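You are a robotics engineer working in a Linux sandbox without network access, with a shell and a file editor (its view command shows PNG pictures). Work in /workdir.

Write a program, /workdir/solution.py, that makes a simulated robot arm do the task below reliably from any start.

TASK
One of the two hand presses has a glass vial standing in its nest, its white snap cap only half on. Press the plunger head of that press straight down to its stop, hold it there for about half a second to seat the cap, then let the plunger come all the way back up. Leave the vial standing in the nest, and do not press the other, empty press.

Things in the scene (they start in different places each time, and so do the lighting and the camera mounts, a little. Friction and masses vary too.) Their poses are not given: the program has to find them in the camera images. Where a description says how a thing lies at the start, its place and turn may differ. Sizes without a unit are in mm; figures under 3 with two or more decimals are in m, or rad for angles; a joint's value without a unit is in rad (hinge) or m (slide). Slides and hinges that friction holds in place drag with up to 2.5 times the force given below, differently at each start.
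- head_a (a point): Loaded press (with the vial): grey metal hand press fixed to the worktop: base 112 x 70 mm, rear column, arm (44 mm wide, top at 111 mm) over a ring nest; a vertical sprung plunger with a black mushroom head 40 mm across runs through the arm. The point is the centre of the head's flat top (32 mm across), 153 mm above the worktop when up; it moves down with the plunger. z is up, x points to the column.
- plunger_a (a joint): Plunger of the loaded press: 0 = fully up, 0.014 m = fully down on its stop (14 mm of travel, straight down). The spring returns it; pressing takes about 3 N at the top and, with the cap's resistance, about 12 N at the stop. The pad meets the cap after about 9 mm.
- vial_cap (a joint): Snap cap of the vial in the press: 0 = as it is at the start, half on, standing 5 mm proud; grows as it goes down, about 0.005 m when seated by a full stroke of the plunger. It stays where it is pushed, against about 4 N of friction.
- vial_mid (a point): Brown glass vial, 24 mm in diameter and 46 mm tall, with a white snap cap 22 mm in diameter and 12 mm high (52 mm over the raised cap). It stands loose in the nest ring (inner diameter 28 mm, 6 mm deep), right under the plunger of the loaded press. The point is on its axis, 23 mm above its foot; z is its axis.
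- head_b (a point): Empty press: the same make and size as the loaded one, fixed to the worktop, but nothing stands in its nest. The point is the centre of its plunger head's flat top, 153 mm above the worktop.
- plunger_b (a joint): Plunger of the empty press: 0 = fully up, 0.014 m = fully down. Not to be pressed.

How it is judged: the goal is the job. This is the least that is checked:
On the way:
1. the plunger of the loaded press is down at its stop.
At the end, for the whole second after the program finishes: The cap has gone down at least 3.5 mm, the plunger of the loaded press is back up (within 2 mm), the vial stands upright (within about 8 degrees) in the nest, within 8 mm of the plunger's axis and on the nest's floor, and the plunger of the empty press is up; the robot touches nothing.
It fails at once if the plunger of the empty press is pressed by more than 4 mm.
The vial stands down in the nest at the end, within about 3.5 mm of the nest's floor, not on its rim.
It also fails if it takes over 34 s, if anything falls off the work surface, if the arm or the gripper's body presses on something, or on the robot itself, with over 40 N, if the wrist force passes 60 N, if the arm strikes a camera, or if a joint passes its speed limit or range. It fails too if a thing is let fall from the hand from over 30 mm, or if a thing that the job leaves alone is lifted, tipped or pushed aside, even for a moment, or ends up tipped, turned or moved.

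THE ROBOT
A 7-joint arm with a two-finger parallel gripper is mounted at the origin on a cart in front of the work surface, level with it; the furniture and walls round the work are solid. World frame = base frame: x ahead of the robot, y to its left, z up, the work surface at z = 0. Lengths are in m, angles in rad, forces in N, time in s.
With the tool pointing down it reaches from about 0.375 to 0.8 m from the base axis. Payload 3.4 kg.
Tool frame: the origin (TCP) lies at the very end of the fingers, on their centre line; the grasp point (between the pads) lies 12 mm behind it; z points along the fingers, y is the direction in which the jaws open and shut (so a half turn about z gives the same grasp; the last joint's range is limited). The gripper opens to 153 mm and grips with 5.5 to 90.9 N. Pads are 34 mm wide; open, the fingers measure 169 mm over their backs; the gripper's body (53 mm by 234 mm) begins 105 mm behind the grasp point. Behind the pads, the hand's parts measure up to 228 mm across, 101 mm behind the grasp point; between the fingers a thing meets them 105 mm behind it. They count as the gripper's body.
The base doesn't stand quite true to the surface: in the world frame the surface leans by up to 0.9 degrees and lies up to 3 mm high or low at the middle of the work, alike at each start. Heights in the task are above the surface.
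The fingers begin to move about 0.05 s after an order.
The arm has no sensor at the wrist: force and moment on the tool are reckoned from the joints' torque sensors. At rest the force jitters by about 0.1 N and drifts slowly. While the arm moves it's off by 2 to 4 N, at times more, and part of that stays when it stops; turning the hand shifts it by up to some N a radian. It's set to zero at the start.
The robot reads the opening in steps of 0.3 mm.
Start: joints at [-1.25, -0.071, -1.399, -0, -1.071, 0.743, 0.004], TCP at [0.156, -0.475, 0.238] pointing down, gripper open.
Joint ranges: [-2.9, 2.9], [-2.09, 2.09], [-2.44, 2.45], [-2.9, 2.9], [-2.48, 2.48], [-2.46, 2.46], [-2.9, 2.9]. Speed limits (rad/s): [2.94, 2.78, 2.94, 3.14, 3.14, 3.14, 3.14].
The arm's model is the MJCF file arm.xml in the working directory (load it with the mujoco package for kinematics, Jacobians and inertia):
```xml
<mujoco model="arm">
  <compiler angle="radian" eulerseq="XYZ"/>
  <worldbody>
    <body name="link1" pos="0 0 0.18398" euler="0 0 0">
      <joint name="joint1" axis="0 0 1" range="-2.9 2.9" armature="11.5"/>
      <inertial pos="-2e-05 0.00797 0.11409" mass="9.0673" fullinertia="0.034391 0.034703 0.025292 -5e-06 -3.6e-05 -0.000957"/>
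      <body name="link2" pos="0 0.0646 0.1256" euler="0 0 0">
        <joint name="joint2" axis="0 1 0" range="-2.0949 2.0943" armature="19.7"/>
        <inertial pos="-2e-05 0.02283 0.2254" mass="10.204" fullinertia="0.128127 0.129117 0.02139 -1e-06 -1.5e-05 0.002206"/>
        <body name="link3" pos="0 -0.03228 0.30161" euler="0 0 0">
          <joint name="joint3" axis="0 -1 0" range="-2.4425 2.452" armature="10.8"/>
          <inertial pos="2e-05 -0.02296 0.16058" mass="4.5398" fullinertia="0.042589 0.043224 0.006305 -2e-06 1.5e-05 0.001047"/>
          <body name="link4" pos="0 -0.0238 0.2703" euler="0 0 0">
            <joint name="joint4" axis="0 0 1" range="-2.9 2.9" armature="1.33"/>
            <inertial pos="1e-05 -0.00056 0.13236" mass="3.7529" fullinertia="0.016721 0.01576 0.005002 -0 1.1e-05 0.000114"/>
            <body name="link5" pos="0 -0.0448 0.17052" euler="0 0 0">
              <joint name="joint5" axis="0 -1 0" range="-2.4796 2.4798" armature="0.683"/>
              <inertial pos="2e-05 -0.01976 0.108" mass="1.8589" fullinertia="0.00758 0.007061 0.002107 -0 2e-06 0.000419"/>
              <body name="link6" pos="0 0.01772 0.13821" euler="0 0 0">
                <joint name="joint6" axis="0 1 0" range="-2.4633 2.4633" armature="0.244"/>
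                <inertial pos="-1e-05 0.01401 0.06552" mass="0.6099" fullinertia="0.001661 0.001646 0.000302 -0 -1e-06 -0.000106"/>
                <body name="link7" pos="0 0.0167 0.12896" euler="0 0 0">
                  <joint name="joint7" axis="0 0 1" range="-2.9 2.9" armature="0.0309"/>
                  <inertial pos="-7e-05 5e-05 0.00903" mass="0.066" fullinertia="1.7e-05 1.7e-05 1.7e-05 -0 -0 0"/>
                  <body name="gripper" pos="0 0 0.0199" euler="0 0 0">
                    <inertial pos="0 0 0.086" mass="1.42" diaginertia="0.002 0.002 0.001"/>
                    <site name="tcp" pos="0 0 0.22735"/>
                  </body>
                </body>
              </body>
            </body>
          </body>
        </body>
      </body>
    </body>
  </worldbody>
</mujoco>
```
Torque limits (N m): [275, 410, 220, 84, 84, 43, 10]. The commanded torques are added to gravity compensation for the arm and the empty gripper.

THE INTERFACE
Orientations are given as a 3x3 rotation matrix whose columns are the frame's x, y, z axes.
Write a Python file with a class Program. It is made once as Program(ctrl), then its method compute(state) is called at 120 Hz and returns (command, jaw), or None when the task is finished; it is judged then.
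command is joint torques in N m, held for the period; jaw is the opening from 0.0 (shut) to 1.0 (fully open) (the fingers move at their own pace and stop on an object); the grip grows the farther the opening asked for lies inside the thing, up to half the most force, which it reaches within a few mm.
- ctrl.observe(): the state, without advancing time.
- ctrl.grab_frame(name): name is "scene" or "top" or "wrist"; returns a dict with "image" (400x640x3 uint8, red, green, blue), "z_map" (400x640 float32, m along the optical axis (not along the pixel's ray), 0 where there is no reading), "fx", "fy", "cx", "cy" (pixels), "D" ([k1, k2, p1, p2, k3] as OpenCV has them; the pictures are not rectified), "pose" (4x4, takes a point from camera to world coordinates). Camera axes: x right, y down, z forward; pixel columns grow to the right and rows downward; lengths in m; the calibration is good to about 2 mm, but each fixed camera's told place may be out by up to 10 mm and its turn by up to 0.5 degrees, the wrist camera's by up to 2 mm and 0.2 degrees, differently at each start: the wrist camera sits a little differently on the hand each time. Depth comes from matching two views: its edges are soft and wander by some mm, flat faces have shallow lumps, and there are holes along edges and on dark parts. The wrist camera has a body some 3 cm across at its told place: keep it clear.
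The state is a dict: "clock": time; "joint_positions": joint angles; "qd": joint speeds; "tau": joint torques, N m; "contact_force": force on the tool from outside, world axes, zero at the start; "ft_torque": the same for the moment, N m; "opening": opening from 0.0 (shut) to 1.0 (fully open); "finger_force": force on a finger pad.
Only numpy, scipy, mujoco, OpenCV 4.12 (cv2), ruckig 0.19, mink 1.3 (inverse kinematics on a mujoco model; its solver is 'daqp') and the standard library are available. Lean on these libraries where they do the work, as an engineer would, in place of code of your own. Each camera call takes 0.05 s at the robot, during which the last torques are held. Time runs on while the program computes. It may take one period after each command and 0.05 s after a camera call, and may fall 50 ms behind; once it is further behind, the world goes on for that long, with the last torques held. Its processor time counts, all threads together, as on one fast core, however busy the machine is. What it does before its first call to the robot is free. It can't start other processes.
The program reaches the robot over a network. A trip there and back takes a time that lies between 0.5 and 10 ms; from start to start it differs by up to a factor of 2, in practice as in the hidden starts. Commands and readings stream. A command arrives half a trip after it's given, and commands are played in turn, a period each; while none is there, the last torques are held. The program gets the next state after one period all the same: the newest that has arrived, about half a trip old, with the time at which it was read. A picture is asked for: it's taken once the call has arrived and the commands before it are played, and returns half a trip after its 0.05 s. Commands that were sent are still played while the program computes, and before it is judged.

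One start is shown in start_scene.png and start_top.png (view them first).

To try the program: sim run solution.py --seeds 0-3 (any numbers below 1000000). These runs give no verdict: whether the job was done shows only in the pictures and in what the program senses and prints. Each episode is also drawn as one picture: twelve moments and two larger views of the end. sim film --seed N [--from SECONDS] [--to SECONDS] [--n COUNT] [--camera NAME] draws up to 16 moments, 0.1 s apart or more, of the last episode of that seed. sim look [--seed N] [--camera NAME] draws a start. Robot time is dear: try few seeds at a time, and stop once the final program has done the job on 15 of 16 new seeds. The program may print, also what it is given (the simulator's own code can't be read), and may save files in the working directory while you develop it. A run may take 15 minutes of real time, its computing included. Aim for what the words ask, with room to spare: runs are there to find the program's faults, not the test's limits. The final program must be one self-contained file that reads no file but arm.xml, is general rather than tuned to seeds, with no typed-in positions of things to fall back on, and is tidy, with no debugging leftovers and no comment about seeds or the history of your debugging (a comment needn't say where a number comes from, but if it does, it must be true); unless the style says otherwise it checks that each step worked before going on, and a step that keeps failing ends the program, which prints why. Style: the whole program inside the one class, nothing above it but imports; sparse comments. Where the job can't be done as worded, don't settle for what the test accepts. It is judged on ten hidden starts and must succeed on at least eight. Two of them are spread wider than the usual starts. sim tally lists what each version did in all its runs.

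View /workdir/start_scene.png

View /workdir/start_top.png

```bash
cd /workdir; ls -la; cat arm.xml | head -5; sim --help; sim run --help; nproc
```

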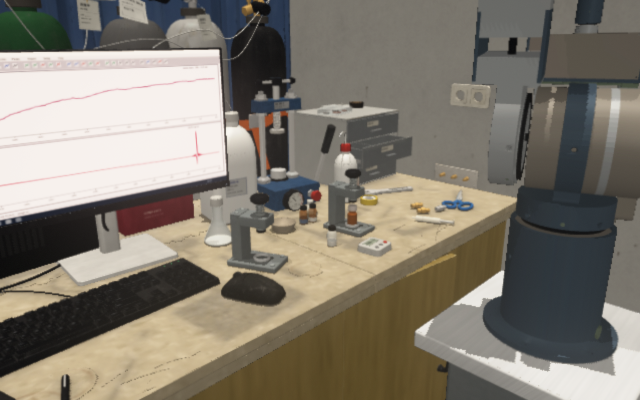

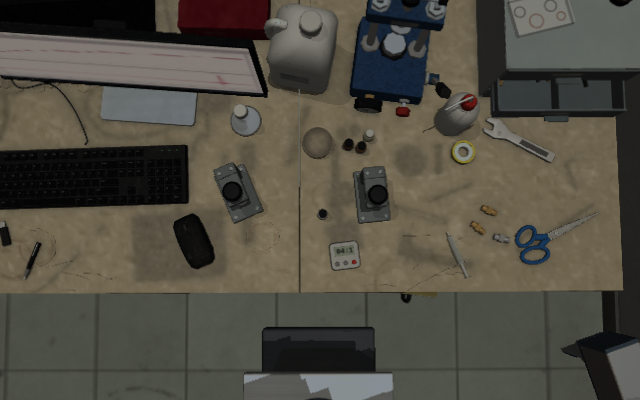

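```text
total 568
drwxr-xr-x  3 agent agent   4096 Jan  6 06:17 .
drwxr-xr-x 23 root  root    4096 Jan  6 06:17 ..
-rw-r--r--  1 agent agent   2423 Jan  1  1970 arm.xml
drwxr-xr-x  2 agent agent   4096 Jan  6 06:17 pics
-rw-r--r--  1 agent agent 282669 Jan  1  1970 start_scene.png
-rw-r--r--  1 agent agent 276400 Jan  1  1970 start_top.png
<mujoco model="arm">
  <compiler angle="radian" eulerseq="XYZ"/>
  <worldbody>
    <body name="link1" pos="0 0 0.18398" euler="0 0 0">
      <joint name="joint1" axis="0 0 1" range="-2.9 2.9" armature="11.5"/>
usage: sim [-h] {run,look,film,tally} ...

positional arguments:
  {run,look,film,tally}

options:
  -h, --help            show this help message and exit
usage: sim run [-h] [--seeds SEEDS] [--film] program

positional arguments:
  program

options:
  -h, --help     show this help message and exit
  --seeds SEEDS
  --film
4
```

```bash
cd /workdir; sim look --help; sim film --help; for s in 1 2 3 4 5 6; do sim look --seed $s --camera top; sim look --seed $s --camera scene; done; sim look --seed 1 --camera wrist; ls pics; python -c "import matplotlib; print('mpl')"
```

```text
usage: sim look [-h] [--seed SEED] [--camera CAMERA]

options:
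  -h, --help       show this help message and exit
  --seed SEED
  --camera CAMERA
usage: sim film [-h] [--seed SEED] [--from START] [--to STOP] [--n N]
                [--camera CAMERA]

options:
  -h, --help       show this help message and exit
  --seed SEED
  --from START
  --to STOP
  --n N
  --camera CAMERA
picture: /workdir/pics/look_1.png
picture: /workdir/pics/look_2.png
picture: /workdir/pics/look_3.png
picture: /workdir/pics/look_4.png
picture: /workdir/pics/look_5.png
picture: /workdir/pics/look_6.png
picture: /workdir/pics/look_7.png
picture: /workdir/pics/look_8.png
picture: /workdir/pics/look_9.png
picture: /workdir/pics/look_10.png
picture: /workdir/pics/look_11.png
picture: /workdir/pics/look_12.png
picture: /workdir/pics/look_13.png
look_1.png
look_10.png
look_11.png
look_12.png
look_13.png
look_2.png
look_3.png
look_4.png
look_5.png
look_6.png
look_7.png
look_8.png
look_9.png
Traceback (most recent call last):
  File "<string>", line 1, in <module>
    import matplotlib; print('mpl')
    ^^^^^^^^^^^^^^^^^
ModuleNotFoundError: No module named 'matplotlib'
```

```bash
cd /workdir; python -c "
import cv2,numpy as np
r=[np.hstack([cv2.imread(f'pics/look_{i}.png') for i in (k,k+1)]) for k in range(1,13,2)]
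cv2.imwrite('m1.png',np.vstack(r[:3]));cv2.imwrite('m2.png',np.vstack(r[3:]))"
```

View /workdir/m1.png

View /workdir/m2.png

View /workdir/pics/look_13.png

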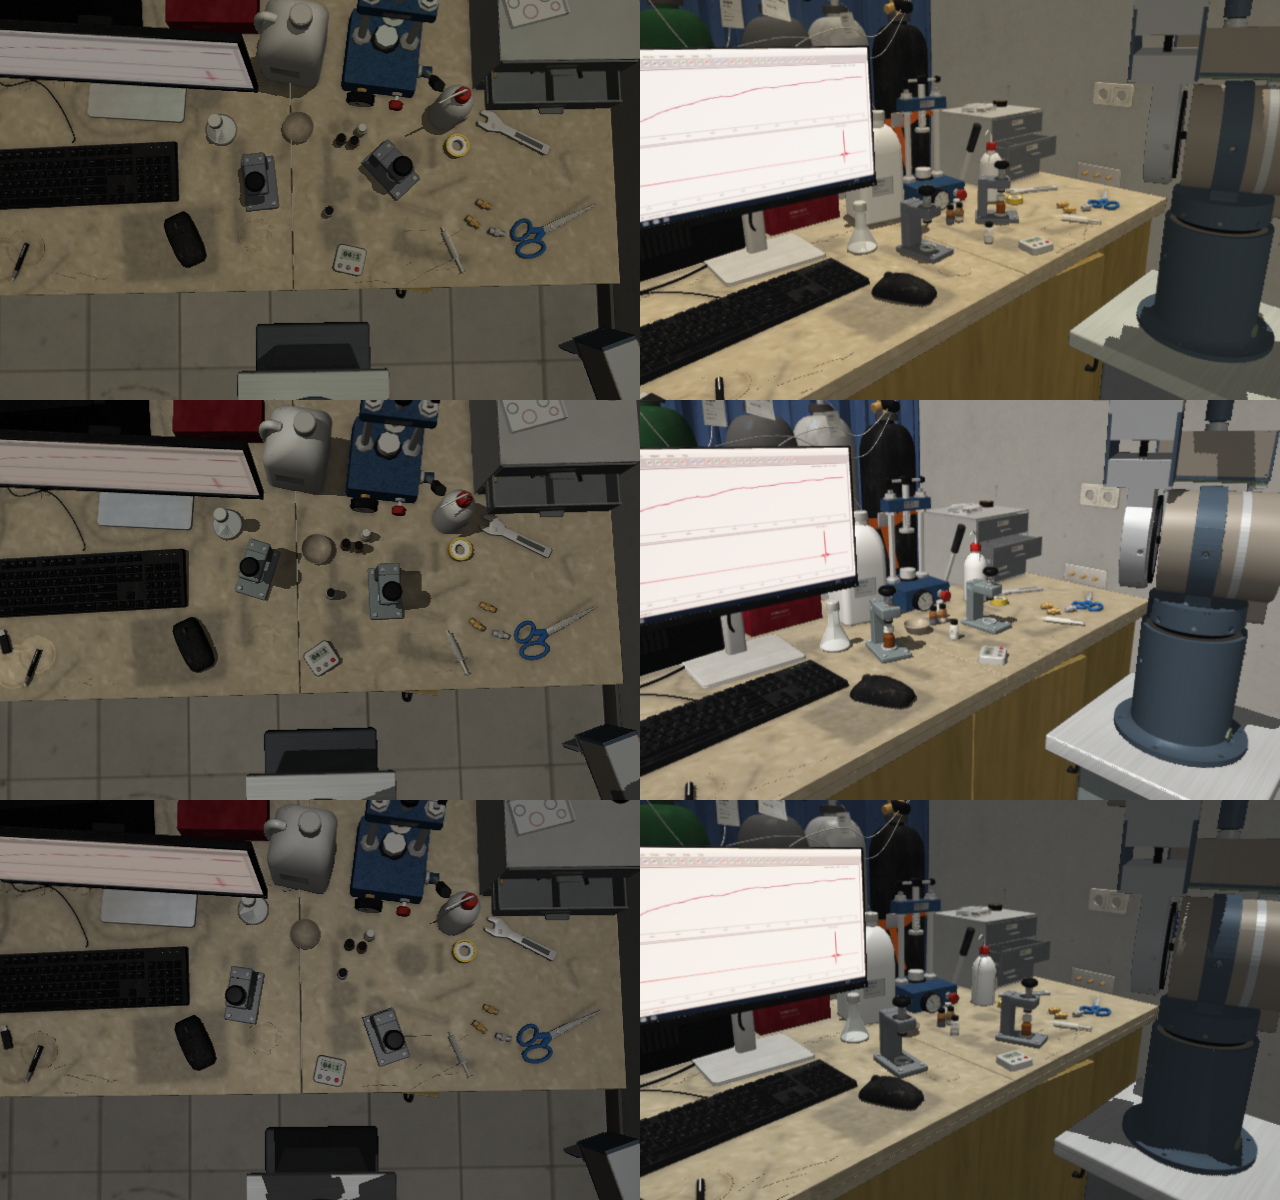

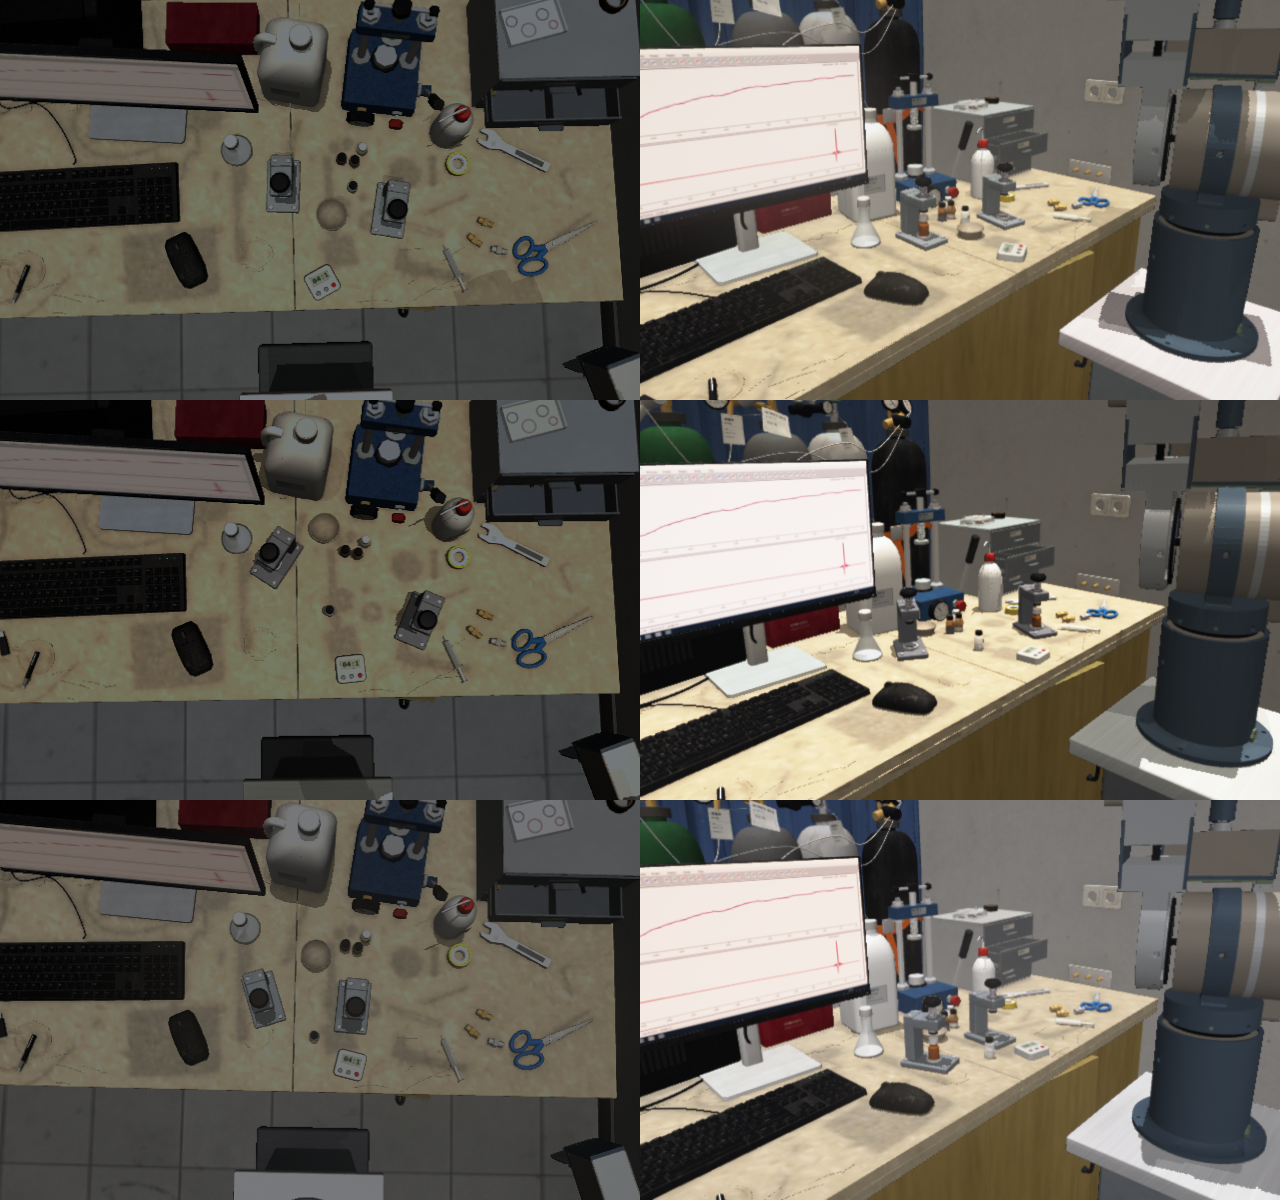

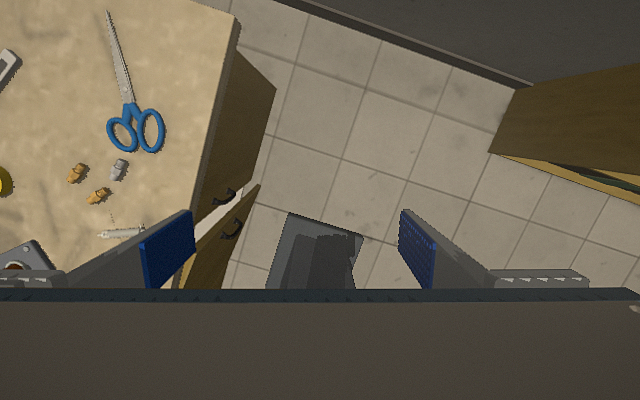

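```bash
cd /workdir; mkdir -p d; cat > grab.py <<'E'
import numpy as np, pickle, os, time
class Program:
    def __init__(s,c): s.c=c
    def compute(s,st):
        o={n:s.c.grab_frame(n) for n in("scene","top","wrist")}; o['st']=st
        k=len([f for f in os.listdir('d') if f.startswith('g')])
        pickle.dump(o,open(f'd/g{k}.pkl','wb')); print(k,st)
        return None
E
sim run grab.py --seeds 1-5; ls d
python - <<'E'
import pickle,numpy as np,mujoco
np.set_printoptions(precision=4,suppress=True)
o=pickle.load(open('d/g0.pkl','rb'))
for n in("scene","top","wrist"):
    f=o[n];print(n,f['fx'],f['fy'],f['cx'],f['cy'],f['D']);print(f['pose'])
m=mujoco.MjModel.from_xml_path('arm.xml');d=mujoco.MjData(m);d.qpos[:]=o['st']['joint_positions'];mujoco.mj_forward(m,d)
T=np.eye(4);T[:3,:3]=d.site_xmat[0].reshape(3,3);T[:3,3]=d.site_xpos[0];print(T);print(np.linalg.inv(T)@o['wrist']['pose'])
print(d.xpos)
E
```

```text
seed 1: ran (1.46 s)
  peaks (forces smoothed over 0.04 s; joint_speed as a share of its limit): {'wrist_N': 0.04, 'joint_speed': 0.0}
  printed:
    0 {'clock': 0.0, 'joint_positions': array([-1.25029436e+00, -7.04806434e-02, -1.39952154e+00,  7.06014410e-05,
           -1.07123989e+00,  7.42787841e-01,  3.69526916e-03]), 'qd': array([-1.39521377e-03, -7.44755471e-05,  1.74812838e-03,  1.34994407e-03,
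            9.68979848e-04,  1.26613363e-03,  7.09812584e-04]), 'tau': array([-2.61902579e-01, -3.67951255e+01,  4.12420188e+01, -1.42246794e+00,
            3.30965233e+00,  3.29606633e-03,  9.90742795e-03]), 'contact_force': array([0., 0., 0.]), 'ft_torque': array([ 0.00356178, -0.0081492 ,  0.00241102]), 'finger_force': 0.0, 'opening': 0.9998691955526489}
seed 2: ran (1.45 s)
  peaks (forces smoothed over 0.04 s; joint_speed as a share of its limit): {'wrist_N': 0.04, 'joint_speed': 0.0}
  printed:
    2 {'clock': 0.0, 'joint_positions': array([-1.25027899e+00, -7.04802526e-02, -1.39951419e+00,  8.09023027e-05,
           -1.07125231e+00,  7.42797001e-01,  3.70287876e-03]), 'qd': array([ 0.0009999 ,  0.00057246,  0.00096916, -0.00123487,  0.00076882,
            0.00043879,  0.0002086 ]), 'tau': array([-2.63573841e-01, -3.68051892e+01,  4.12256322e+01, -1.43563894e+00,
            3.30288945e+00, -1.70766831e-04, -1.78020508e-03]), 'contact_force': array([0., 0., 0.]), 'ft_torque': array([ 0.00089702,  0.00467983, -0.00254881]), 'finger_force': 0.0, 'opening': 0.9998691955526489}
seed 3: ran (1.46 s)
  peaks (forces smoothed over 0.04 s; joint_speed as a share of its limit): {'wrist_N': 0.04, 'joint_speed': 0.0}
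  printed:
    1 {'clock': 0.0, 'joint_positions': array([-1.25029007e+00, -7.04823071e-02, -1.39952560e+00,  7.96046958e-05,
           -1.07122452e+00,  7.42781825e-01,  3.70647927e-03]), 'qd': array([ 1.53523637e-04,  8.92478000e-04, -3.22528043e-04, -8.57339625e-04,
           -1.67456075e-05, -9.51221274e-04, -2.85434260e-06]), 'tau': array([-2.52442523e-01, -3.68005072e+01,  4.12313564e+01, -1.44565185e+00,
            3.30260440e+00,  6.19301408e-03,  1.21956617e-02]), 'contact_force': array([0., 0., 0.]), 'ft_torque': array([-0.00237052, -0.00329545, -0.00503932]), 'finger_force': 0.0, 'opening': 0.9998691955526489}
seed 4: ran (1.46 s)
  peaks (forces smoothed over 0.04 s; joint_speed as a share of its limit): {'wrist_N': 0.04, 'joint_speed': 0.0}
  printed:
    3 {'clock': 0.0, 'joint_positions': array([-1.25029167e+00, -7.04801627e-02, -1.39951742e+00,  8.87602933e-05,
           -1.07123751e+00,  7.42781046e-01,  3.68170097e-03]), 'qd': array([-4.79675378e-04, -7.25158105e-04, -7.46938341e-04,  3.29634055e-04,
            6.05131274e-04, -2.89445619e-04, -7.05842394e-06]), 'tau': array([-2.59639220e-01, -3.68140625e+01,  4.12273498e+01, -1.43362827e+00,
            3.29761674e+00,  1.42631165e-02, -4.43623278e-03]), 'contact_force': array([0., 0., 0.]), 'ft_torque': array([ 0.00936012, -0.00672283,  0.0100517 ]), 'finger_force': 0.0, 'opening': 0.9998691955526489}
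seed 5: ran (1.46 s)
  peaks (forces smoothed over 0.04 s; joint_speed as a share of its limit): {'wrist_N': 0.04, 'joint_speed': 0.0}
  printed:
    4 {'clock': 0.0, 'joint_positions': array([-1.25028921e+00, -7.04922700e-02, -1.39952039e+00,  6.21920244e-05,
           -1.07123534e+00,  7.42766699e-01,  3.67824263e-03]), 'qd': array([-8.06167842e-04, -1.44242359e-03,  4.90526352e-04, -7.80509716e-05,
            6.97970599e-04, -2.00967112e-03, -9.47155915e-04]), 'tau': array([-2.55066163e-01, -3.68167254e+01,  4.12373985e+01, -1.45069851e+00,
            3.29563826e+00, -2.89365852e-03,  1.45533375e-02]), 'contact_force': array([0., 0., 0.]), 'ft_torque': array([-0.00079104,  0.00211736,  0.00339415]), 'finger_force': 0.0, 'opening': 0.9998691955526489}
5 run
g0.pkl
g1.pkl
g2.pkl
g3.pkl
g4.pkl
scene 507.0564112679719 507.0564112679719 314.70184678390154 195.9979874636417 [0.0265 0.     0.     0.     0.    ]
[[-0.7227 -0.2015  0.6612 -0.2131]
 [-0.6911  0.23   -0.6852  0.8014]
 [-0.014  -0.9521 -0.3055  0.4528]
 [ 0.      0.      0.      1.    ]]
top 665.8633852677884 665.8633852677884 317.23820556979376 195.44046742363895 [-0.0265  0.      0.      0.      0.    ]
[[-0.0191 -0.9967  0.0793  0.4003]
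 [-0.9998  0.0194  0.0033 -0.0081]
 [-0.0049 -0.0792 -0.9968  1.4136]
 [ 0.      0.      0.      1.    ]]
wrist 292.1271337926076 292.1271337926076 317.6222840674818 195.3348538519378 [-0.0145  0.      0.      0.      0.    ]
[[-0.9503 -0.3026 -0.0726  0.1647]
 [-0.3112  0.9236  0.224  -0.5512]
 [-0.0007  0.2355 -0.9719  0.4456]
 [ 0.      0.      0.      1.    ]]
[[-0.3115  0.9502 -0.0004  0.1556]
 [ 0.9502  0.3115  0.0014 -0.4747]
 [ 0.0015  0.0001 -1.      0.2378]
 [ 0.      0.      0.      1.    ]]
[[ 0.0004  0.9722  0.234  -0.0752]
 [-1.      0.0002  0.0008 -0.0152]
 [ 0.0007 -0.234   0.9722 -0.2079]
 [ 0.      0.      0.      1.    ]]
[[ 0.      0.      0.    ]
 [ 0.      0.      0.184 ]
 [ 0.0613  0.0204  0.3096]
 [ 0.024   0.0303  0.6104]
 [ 0.0841 -0.2262  0.6752]
 [ 0.0937 -0.3975  0.716 ]
 [ 0.1399 -0.4805  0.614 ]
 [ 0.1557 -0.475   0.4851]
 [ 0.1557 -0.475   0.4652]]
```

```bash
cd /workdir; cat > u.py <<'E'
import pickle,numpy as np,cv2
np.set_printoptions(precision=4,suppress=True,linewidth=150)
def cloud(f):
    K=np.array([[f['fx'],0,f['cx']],[0,f['fy'],f['cy']],[0,0,1]])
    uv=np.stack(np.meshgrid(np.arange(640.),np.arange(400.)),-1).reshape(-1,1,2)
    r=cv2.undistortPoints(uv,K,np.array(f['D'],float)).reshape(400,640,2)
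    z=f['z_map'];P=np.dstack([r*z[...,None],z])@f['pose'][:3,:3].T+f['pose'][:3,3]
    P[z<=0]=np.nan
    return P
def hm(P,lo=-.01,hi=.2):
    c=cv2.applyColorMap((np.clip(np.nan_to_num((P[...,2]-lo)/(hi-lo)),0,1)*255).astype('u1'),cv2.COLORMAP_TURBO);c[np.isnan(P[...,2])]=255;return c
E
python - <<'E'
from u import *
R=[]
for k in range(4):
    o=pickle.load(open(f'd/g{k}.pkl','rb'));f=o['top'];P=cloud(f)
    R.append(cv2.resize(np.hstack([f['image'][90:290,190:490,::-1],hm(P)[90:290,190:490]]),None,fx=2,fy=2,interpolation=0))
cv2.imwrite('m1.png',np.vstack(R))
o=pickle.load(open(f'd/g0.pkl','rb'))
cv2.imwrite('m2.png',np.vstack([np.hstack([o[n]['image'][...,::-1],hm(cloud(o[n]),0,.6)]) for n in('top','scene','wrist')]))
E
```

View /workdir/m1.png

View /workdir/m2.png

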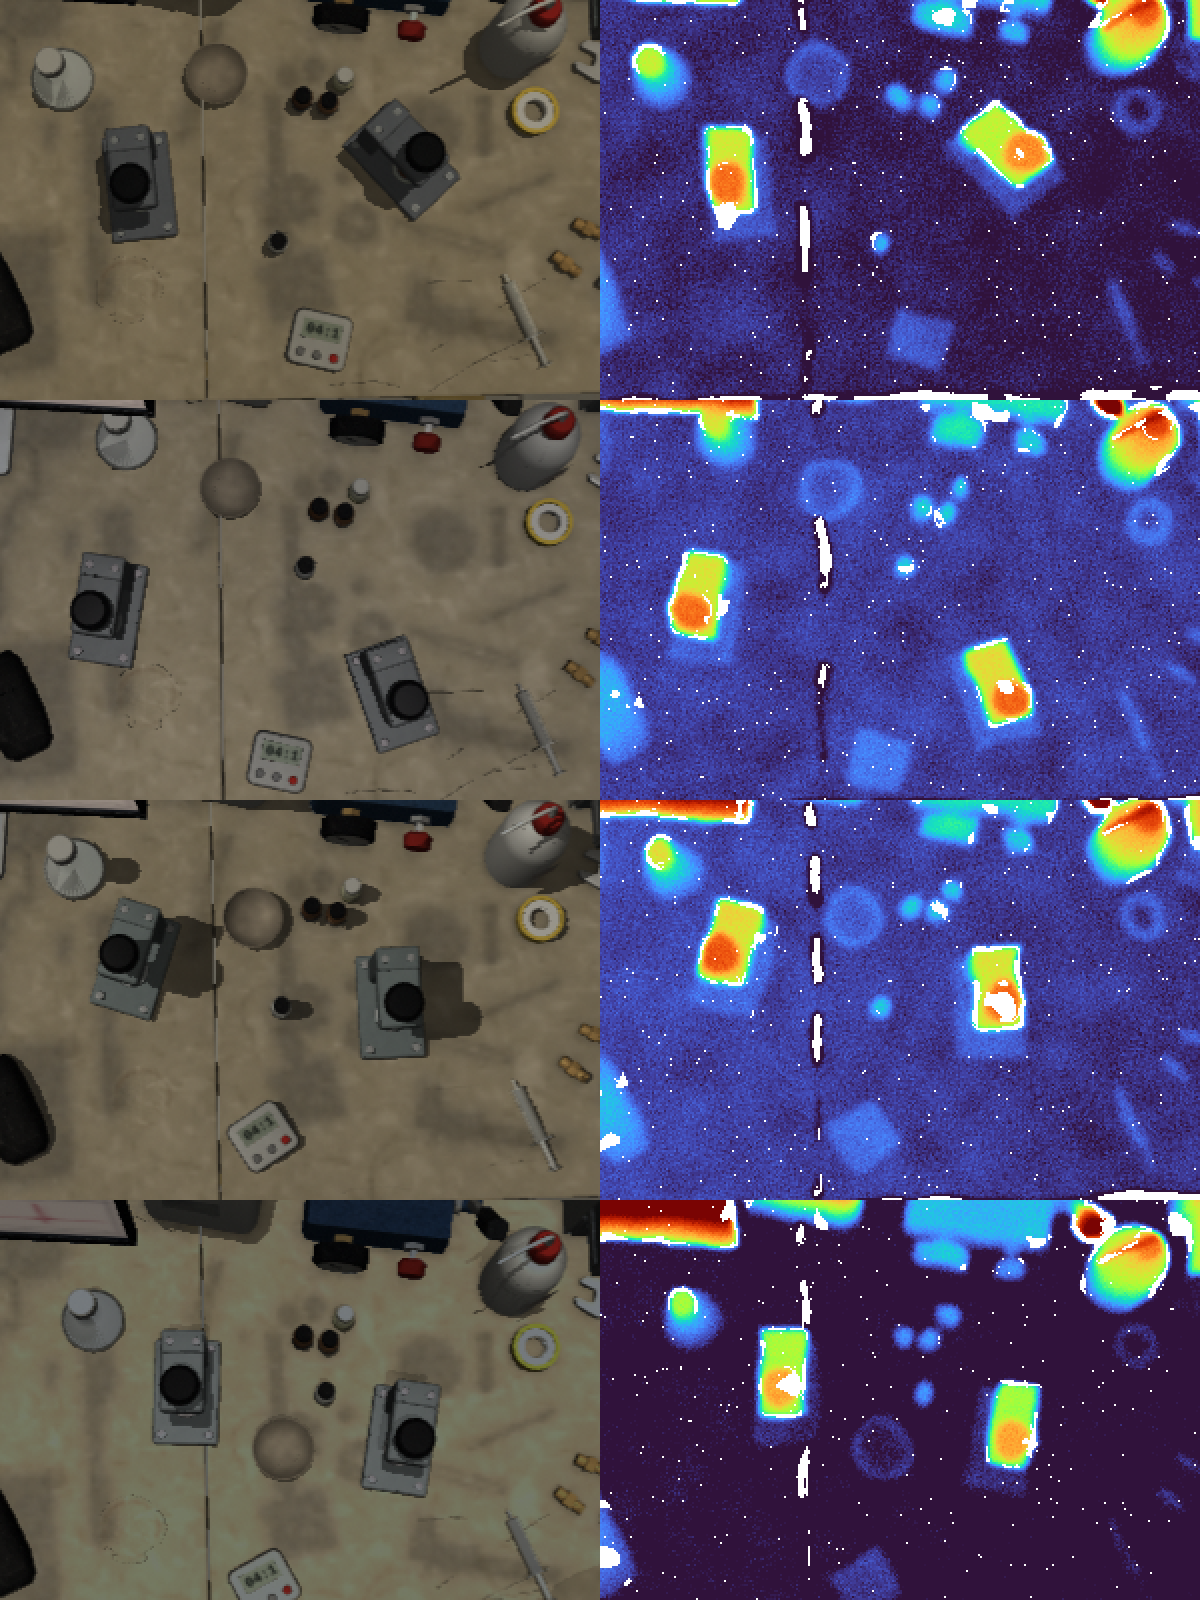

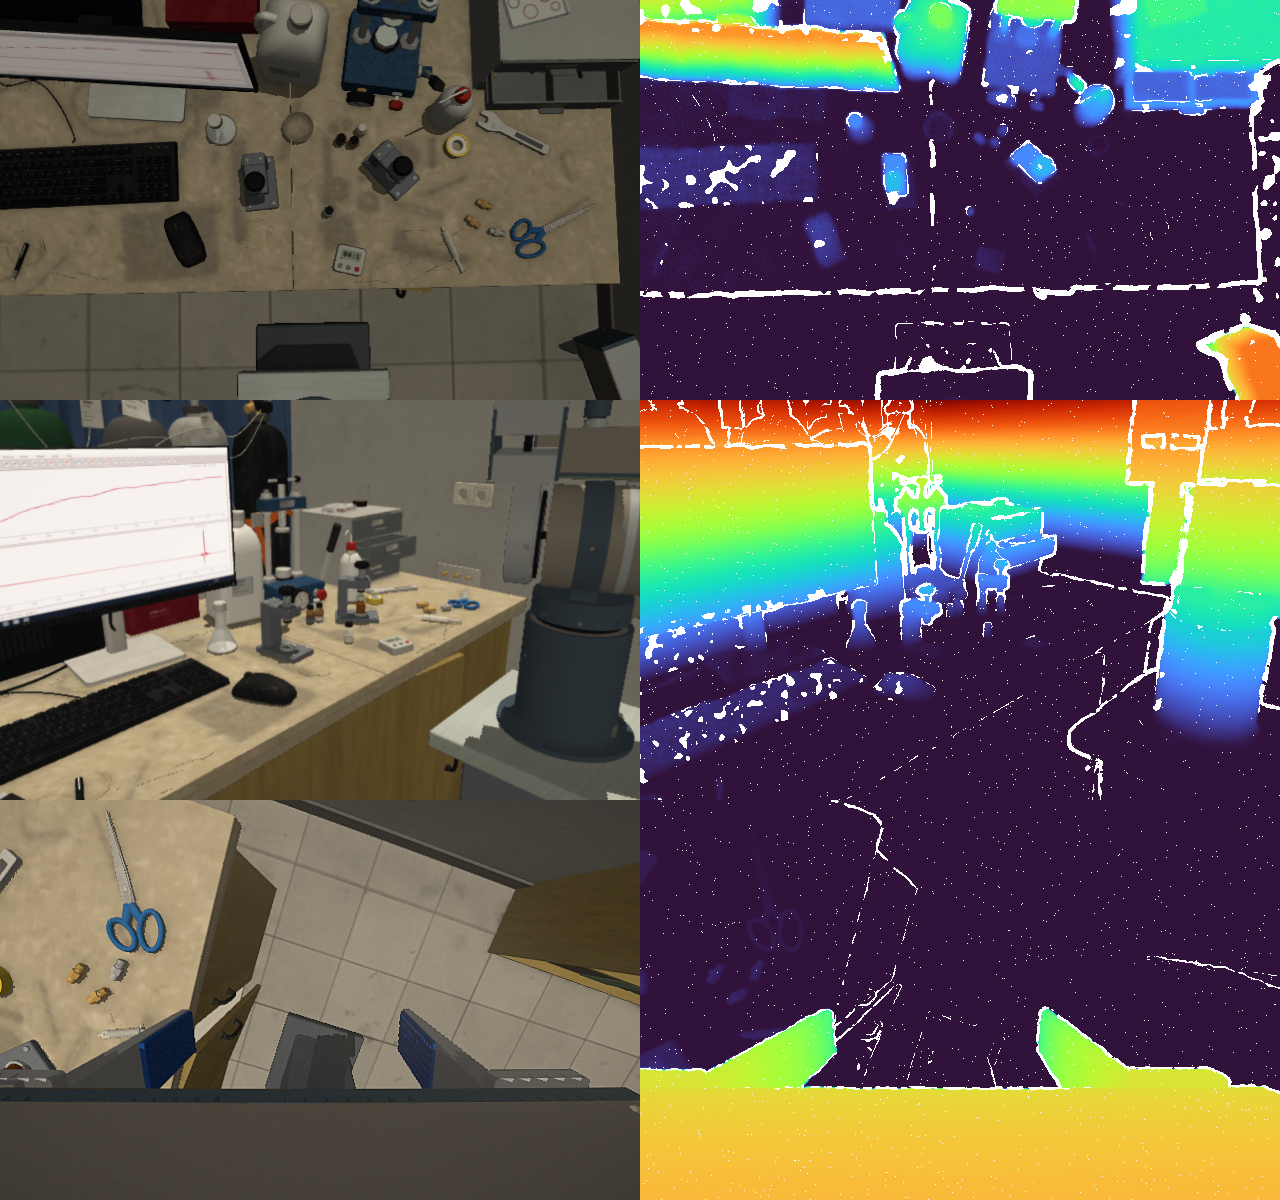

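```bash
cd /workdir; python - <<'E'
from u import *
R=[]
for k in range(5):
    o=pickle.load(open(f'd/g{k}.pkl','rb'));P=cloud(o['top']);Q=P.reshape(-1,3)
    print(k)
    for y in np.arange(-.4,.4,.1):
        s=Q[(Q[:,1]>y)&(Q[:,1]<y+.1)&(Q[:,0]>.4)]
        print('  y%.1f'%y,[round(float(np.sort(s[s[:,2]>h,0])[3]),3) if (s[:,2]>h).sum()>5 else None for h in(.18,.25,.33,.42)])
    m=((P[...,2]>.08)&(P[...,2]<.18)).astype('u1');n,l,st,c=cv2.connectedComponentsWithStats(m)
    for i in range(1,n):
        s=P[l==i]
        if 400<len(s)<1400: print('   blob',len(s),s.mean(0),cv2.minAreaRect(s[:,:2].astype('f4')*1000)[1:])
E
```

```text
0
  y-0.4 [0.734, None, None, None]
  y-0.3 [0.689, 0.803, None, None]
  y-0.2 [0.803, 0.803, None, None]
  y-0.1 [0.754, 0.809, None, None]
  y-0.0 [0.753, 0.791, None, None]
  y0.1 [0.711, 0.711, 0.712, 0.713]
  y0.2 [0.719, 0.719, 0.719, 0.72]
  y0.3 [0.724, 0.724, 0.726, 0.727]
   blob 436 [ 0.8302 -0.1717  0.1022] ((41.66587448120117, 87.11865234375), 13.226943969726562)
   blob 1142 [0.7634 0.0432 0.1393] ((95.10710144042969, 146.0275421142578), 6.616818904876709)
   blob 880 [ 0.6804 -0.2797  0.1247] ((65.22843170166016, 71.90219116210938), 42.351646423339844)
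   blob 876 [ 0.5658 -0.1542  0.1162] ((82.86815643310547, 49.67083740234375), 46.86908721923828)
   blob 760 [0.5482 0.1172 0.1227] ((81.21857452392578, 42.4563102722168), 0.675022304058075)
1
  y-0.4 [0.697, 0.827, None, None]
  y-0.3 [0.691, 0.806, 0.826, None]
  y-0.2 [0.811, 0.811, 0.828, None]
  y-0.1 [0.759, 0.805, None, None]
  y-0.0 [0.718, 0.718, 0.718, 0.718]
  y0.1 [0.718, 0.718, 0.718, 0.718]
  y0.2 [0.725, 0.725, 0.725, 0.728]
  y0.3 [0.733, 0.733, 0.733, 0.734]
   blob 916 [0.7657 0.0275 0.1349] ((123.92758178710938, 41.401939392089844), 84.64167785644531)
   blob 816 [ 0.6873 -0.2968  0.1265] ((72.86735534667969, 73.96952819824219), 44.03208923339844)
   blob 802 [0.538  0.1483 0.1221] ((46.06791305541992, 83.6429214477539), 82.3044662475586)
   blob 760 [ 0.4479 -0.1485  0.122 ] ((81.20372772216797, 45.34176254272461), 20.330015182495117)
2
  y-0.4 [0.747, 0.843, None, None]
  y-0.3 [0.703, 0.814, 0.832, None]
  y-0.2 [0.818, 0.818, 0.833, None]
  y-0.1 [0.771, 0.81, None, None]
  y-0.0 [0.726, 0.726, 0.726, 0.726]
  y0.1 [0.724, 0.724, 0.724, 0.725]
  y0.2 [0.731, 0.731, 0.732, 0.733]
  y0.3 [0.737, 0.737, 0.737, 0.737]
   blob 446 [ 0.8468 -0.1627  0.0913] ((52.66202926635742, 51.570411682128906), 70.05010223388672)
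   blob 973 [0.7743 0.0334 0.1351] ((126.53697204589844, 51.553470611572266), 80.6886215209961)
   blob 871 [ 0.6963 -0.2886  0.1267] ((66.34379577636719, 68.83561706542969), 43.83020782470703)
   blob 856 [0.5993 0.1204 0.1272] ((49.15532684326172, 82.71851348876953), 70.52437591552734)
   blob 598 [ 0.5505 -0.1445  0.1165] ((81.56046295166016, 44.323238372802734), 1.4241269826889038)
3
  y-0.4 [0.732, None, None, None]
  y-0.3 [0.69, 0.8, 0.821, None]
  y-0.2 [0.803, 0.803, 0.818, None]
  y-0.1 [0.756, 0.8, None, None]
  y-0.0 [0.718, 0.718, None, None]
  y0.1 [0.712, 0.714, 0.714, 0.716]
  y0.2 [0.721, 0.721, 0.721, 0.724]
  y0.3 [0.729, 0.731, 0.732, 0.733]
   blob 488 [0.901  0.3559 0.1317] ((130.96884155273438, 9.082143783569336), 4.498378753662109)
   blob 1123 [0.7661 0.0369 0.1388] ((143.51991271972656, 71.64848327636719), 76.45831298828125)
   blob 986 [ 0.7161 -0.5616  0.1253] ((72.19664001464844, 165.51763916015625), 2.4865384101867676)
   blob 830 [ 0.6805 -0.2912  0.1154] ((69.42572784423828, 67.89876556396484), 73.41352844238281)
   blob 673 [0.5853 0.0592 0.107 ] ((40.8280029296875, 82.22887420654297), 85.50214385986328)
   blob 685 [ 0.5227 -0.1647  0.1096] ((37.77338409423828, 79.36825561523438), 79.37592315673828)
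4
  y-0.4 [0.739, None, None, None]
  y-0.3 [0.694, 0.805, 0.832, None]
  y-0.2 [0.808, 0.808, 0.823, None]
  y-0.1 [0.762, 0.801, None, None]
  y-0.0 [0.719, 0.719, 0.721, 0.727]
  y0.1 [0.718, 0.718, 0.719, 0.721]
  y0.2 [0.729, 0.729, 0.729, 0.73]
  y0.3 [0.735, 0.735, 0.735, 0.737]
   blob 1067 [0.7715 0.0341 0.1381] ((136.16433715820312, 65.80821990966797), 73.7005386352539)
   blob 843 [ 0.685  -0.2927  0.1227] ((63.660648345947266, 70.40815734863281), 53.36500930786133)
   blob 711 [0.6284 0.0727 0.1135] ((46.175819396972656, 79.24845886230469), 58.036285400390625)
   blob 662 [ 0.4907 -0.225   0.1086] ((43.526580810546875, 81.51423645019531), 65.67061614990234)
```

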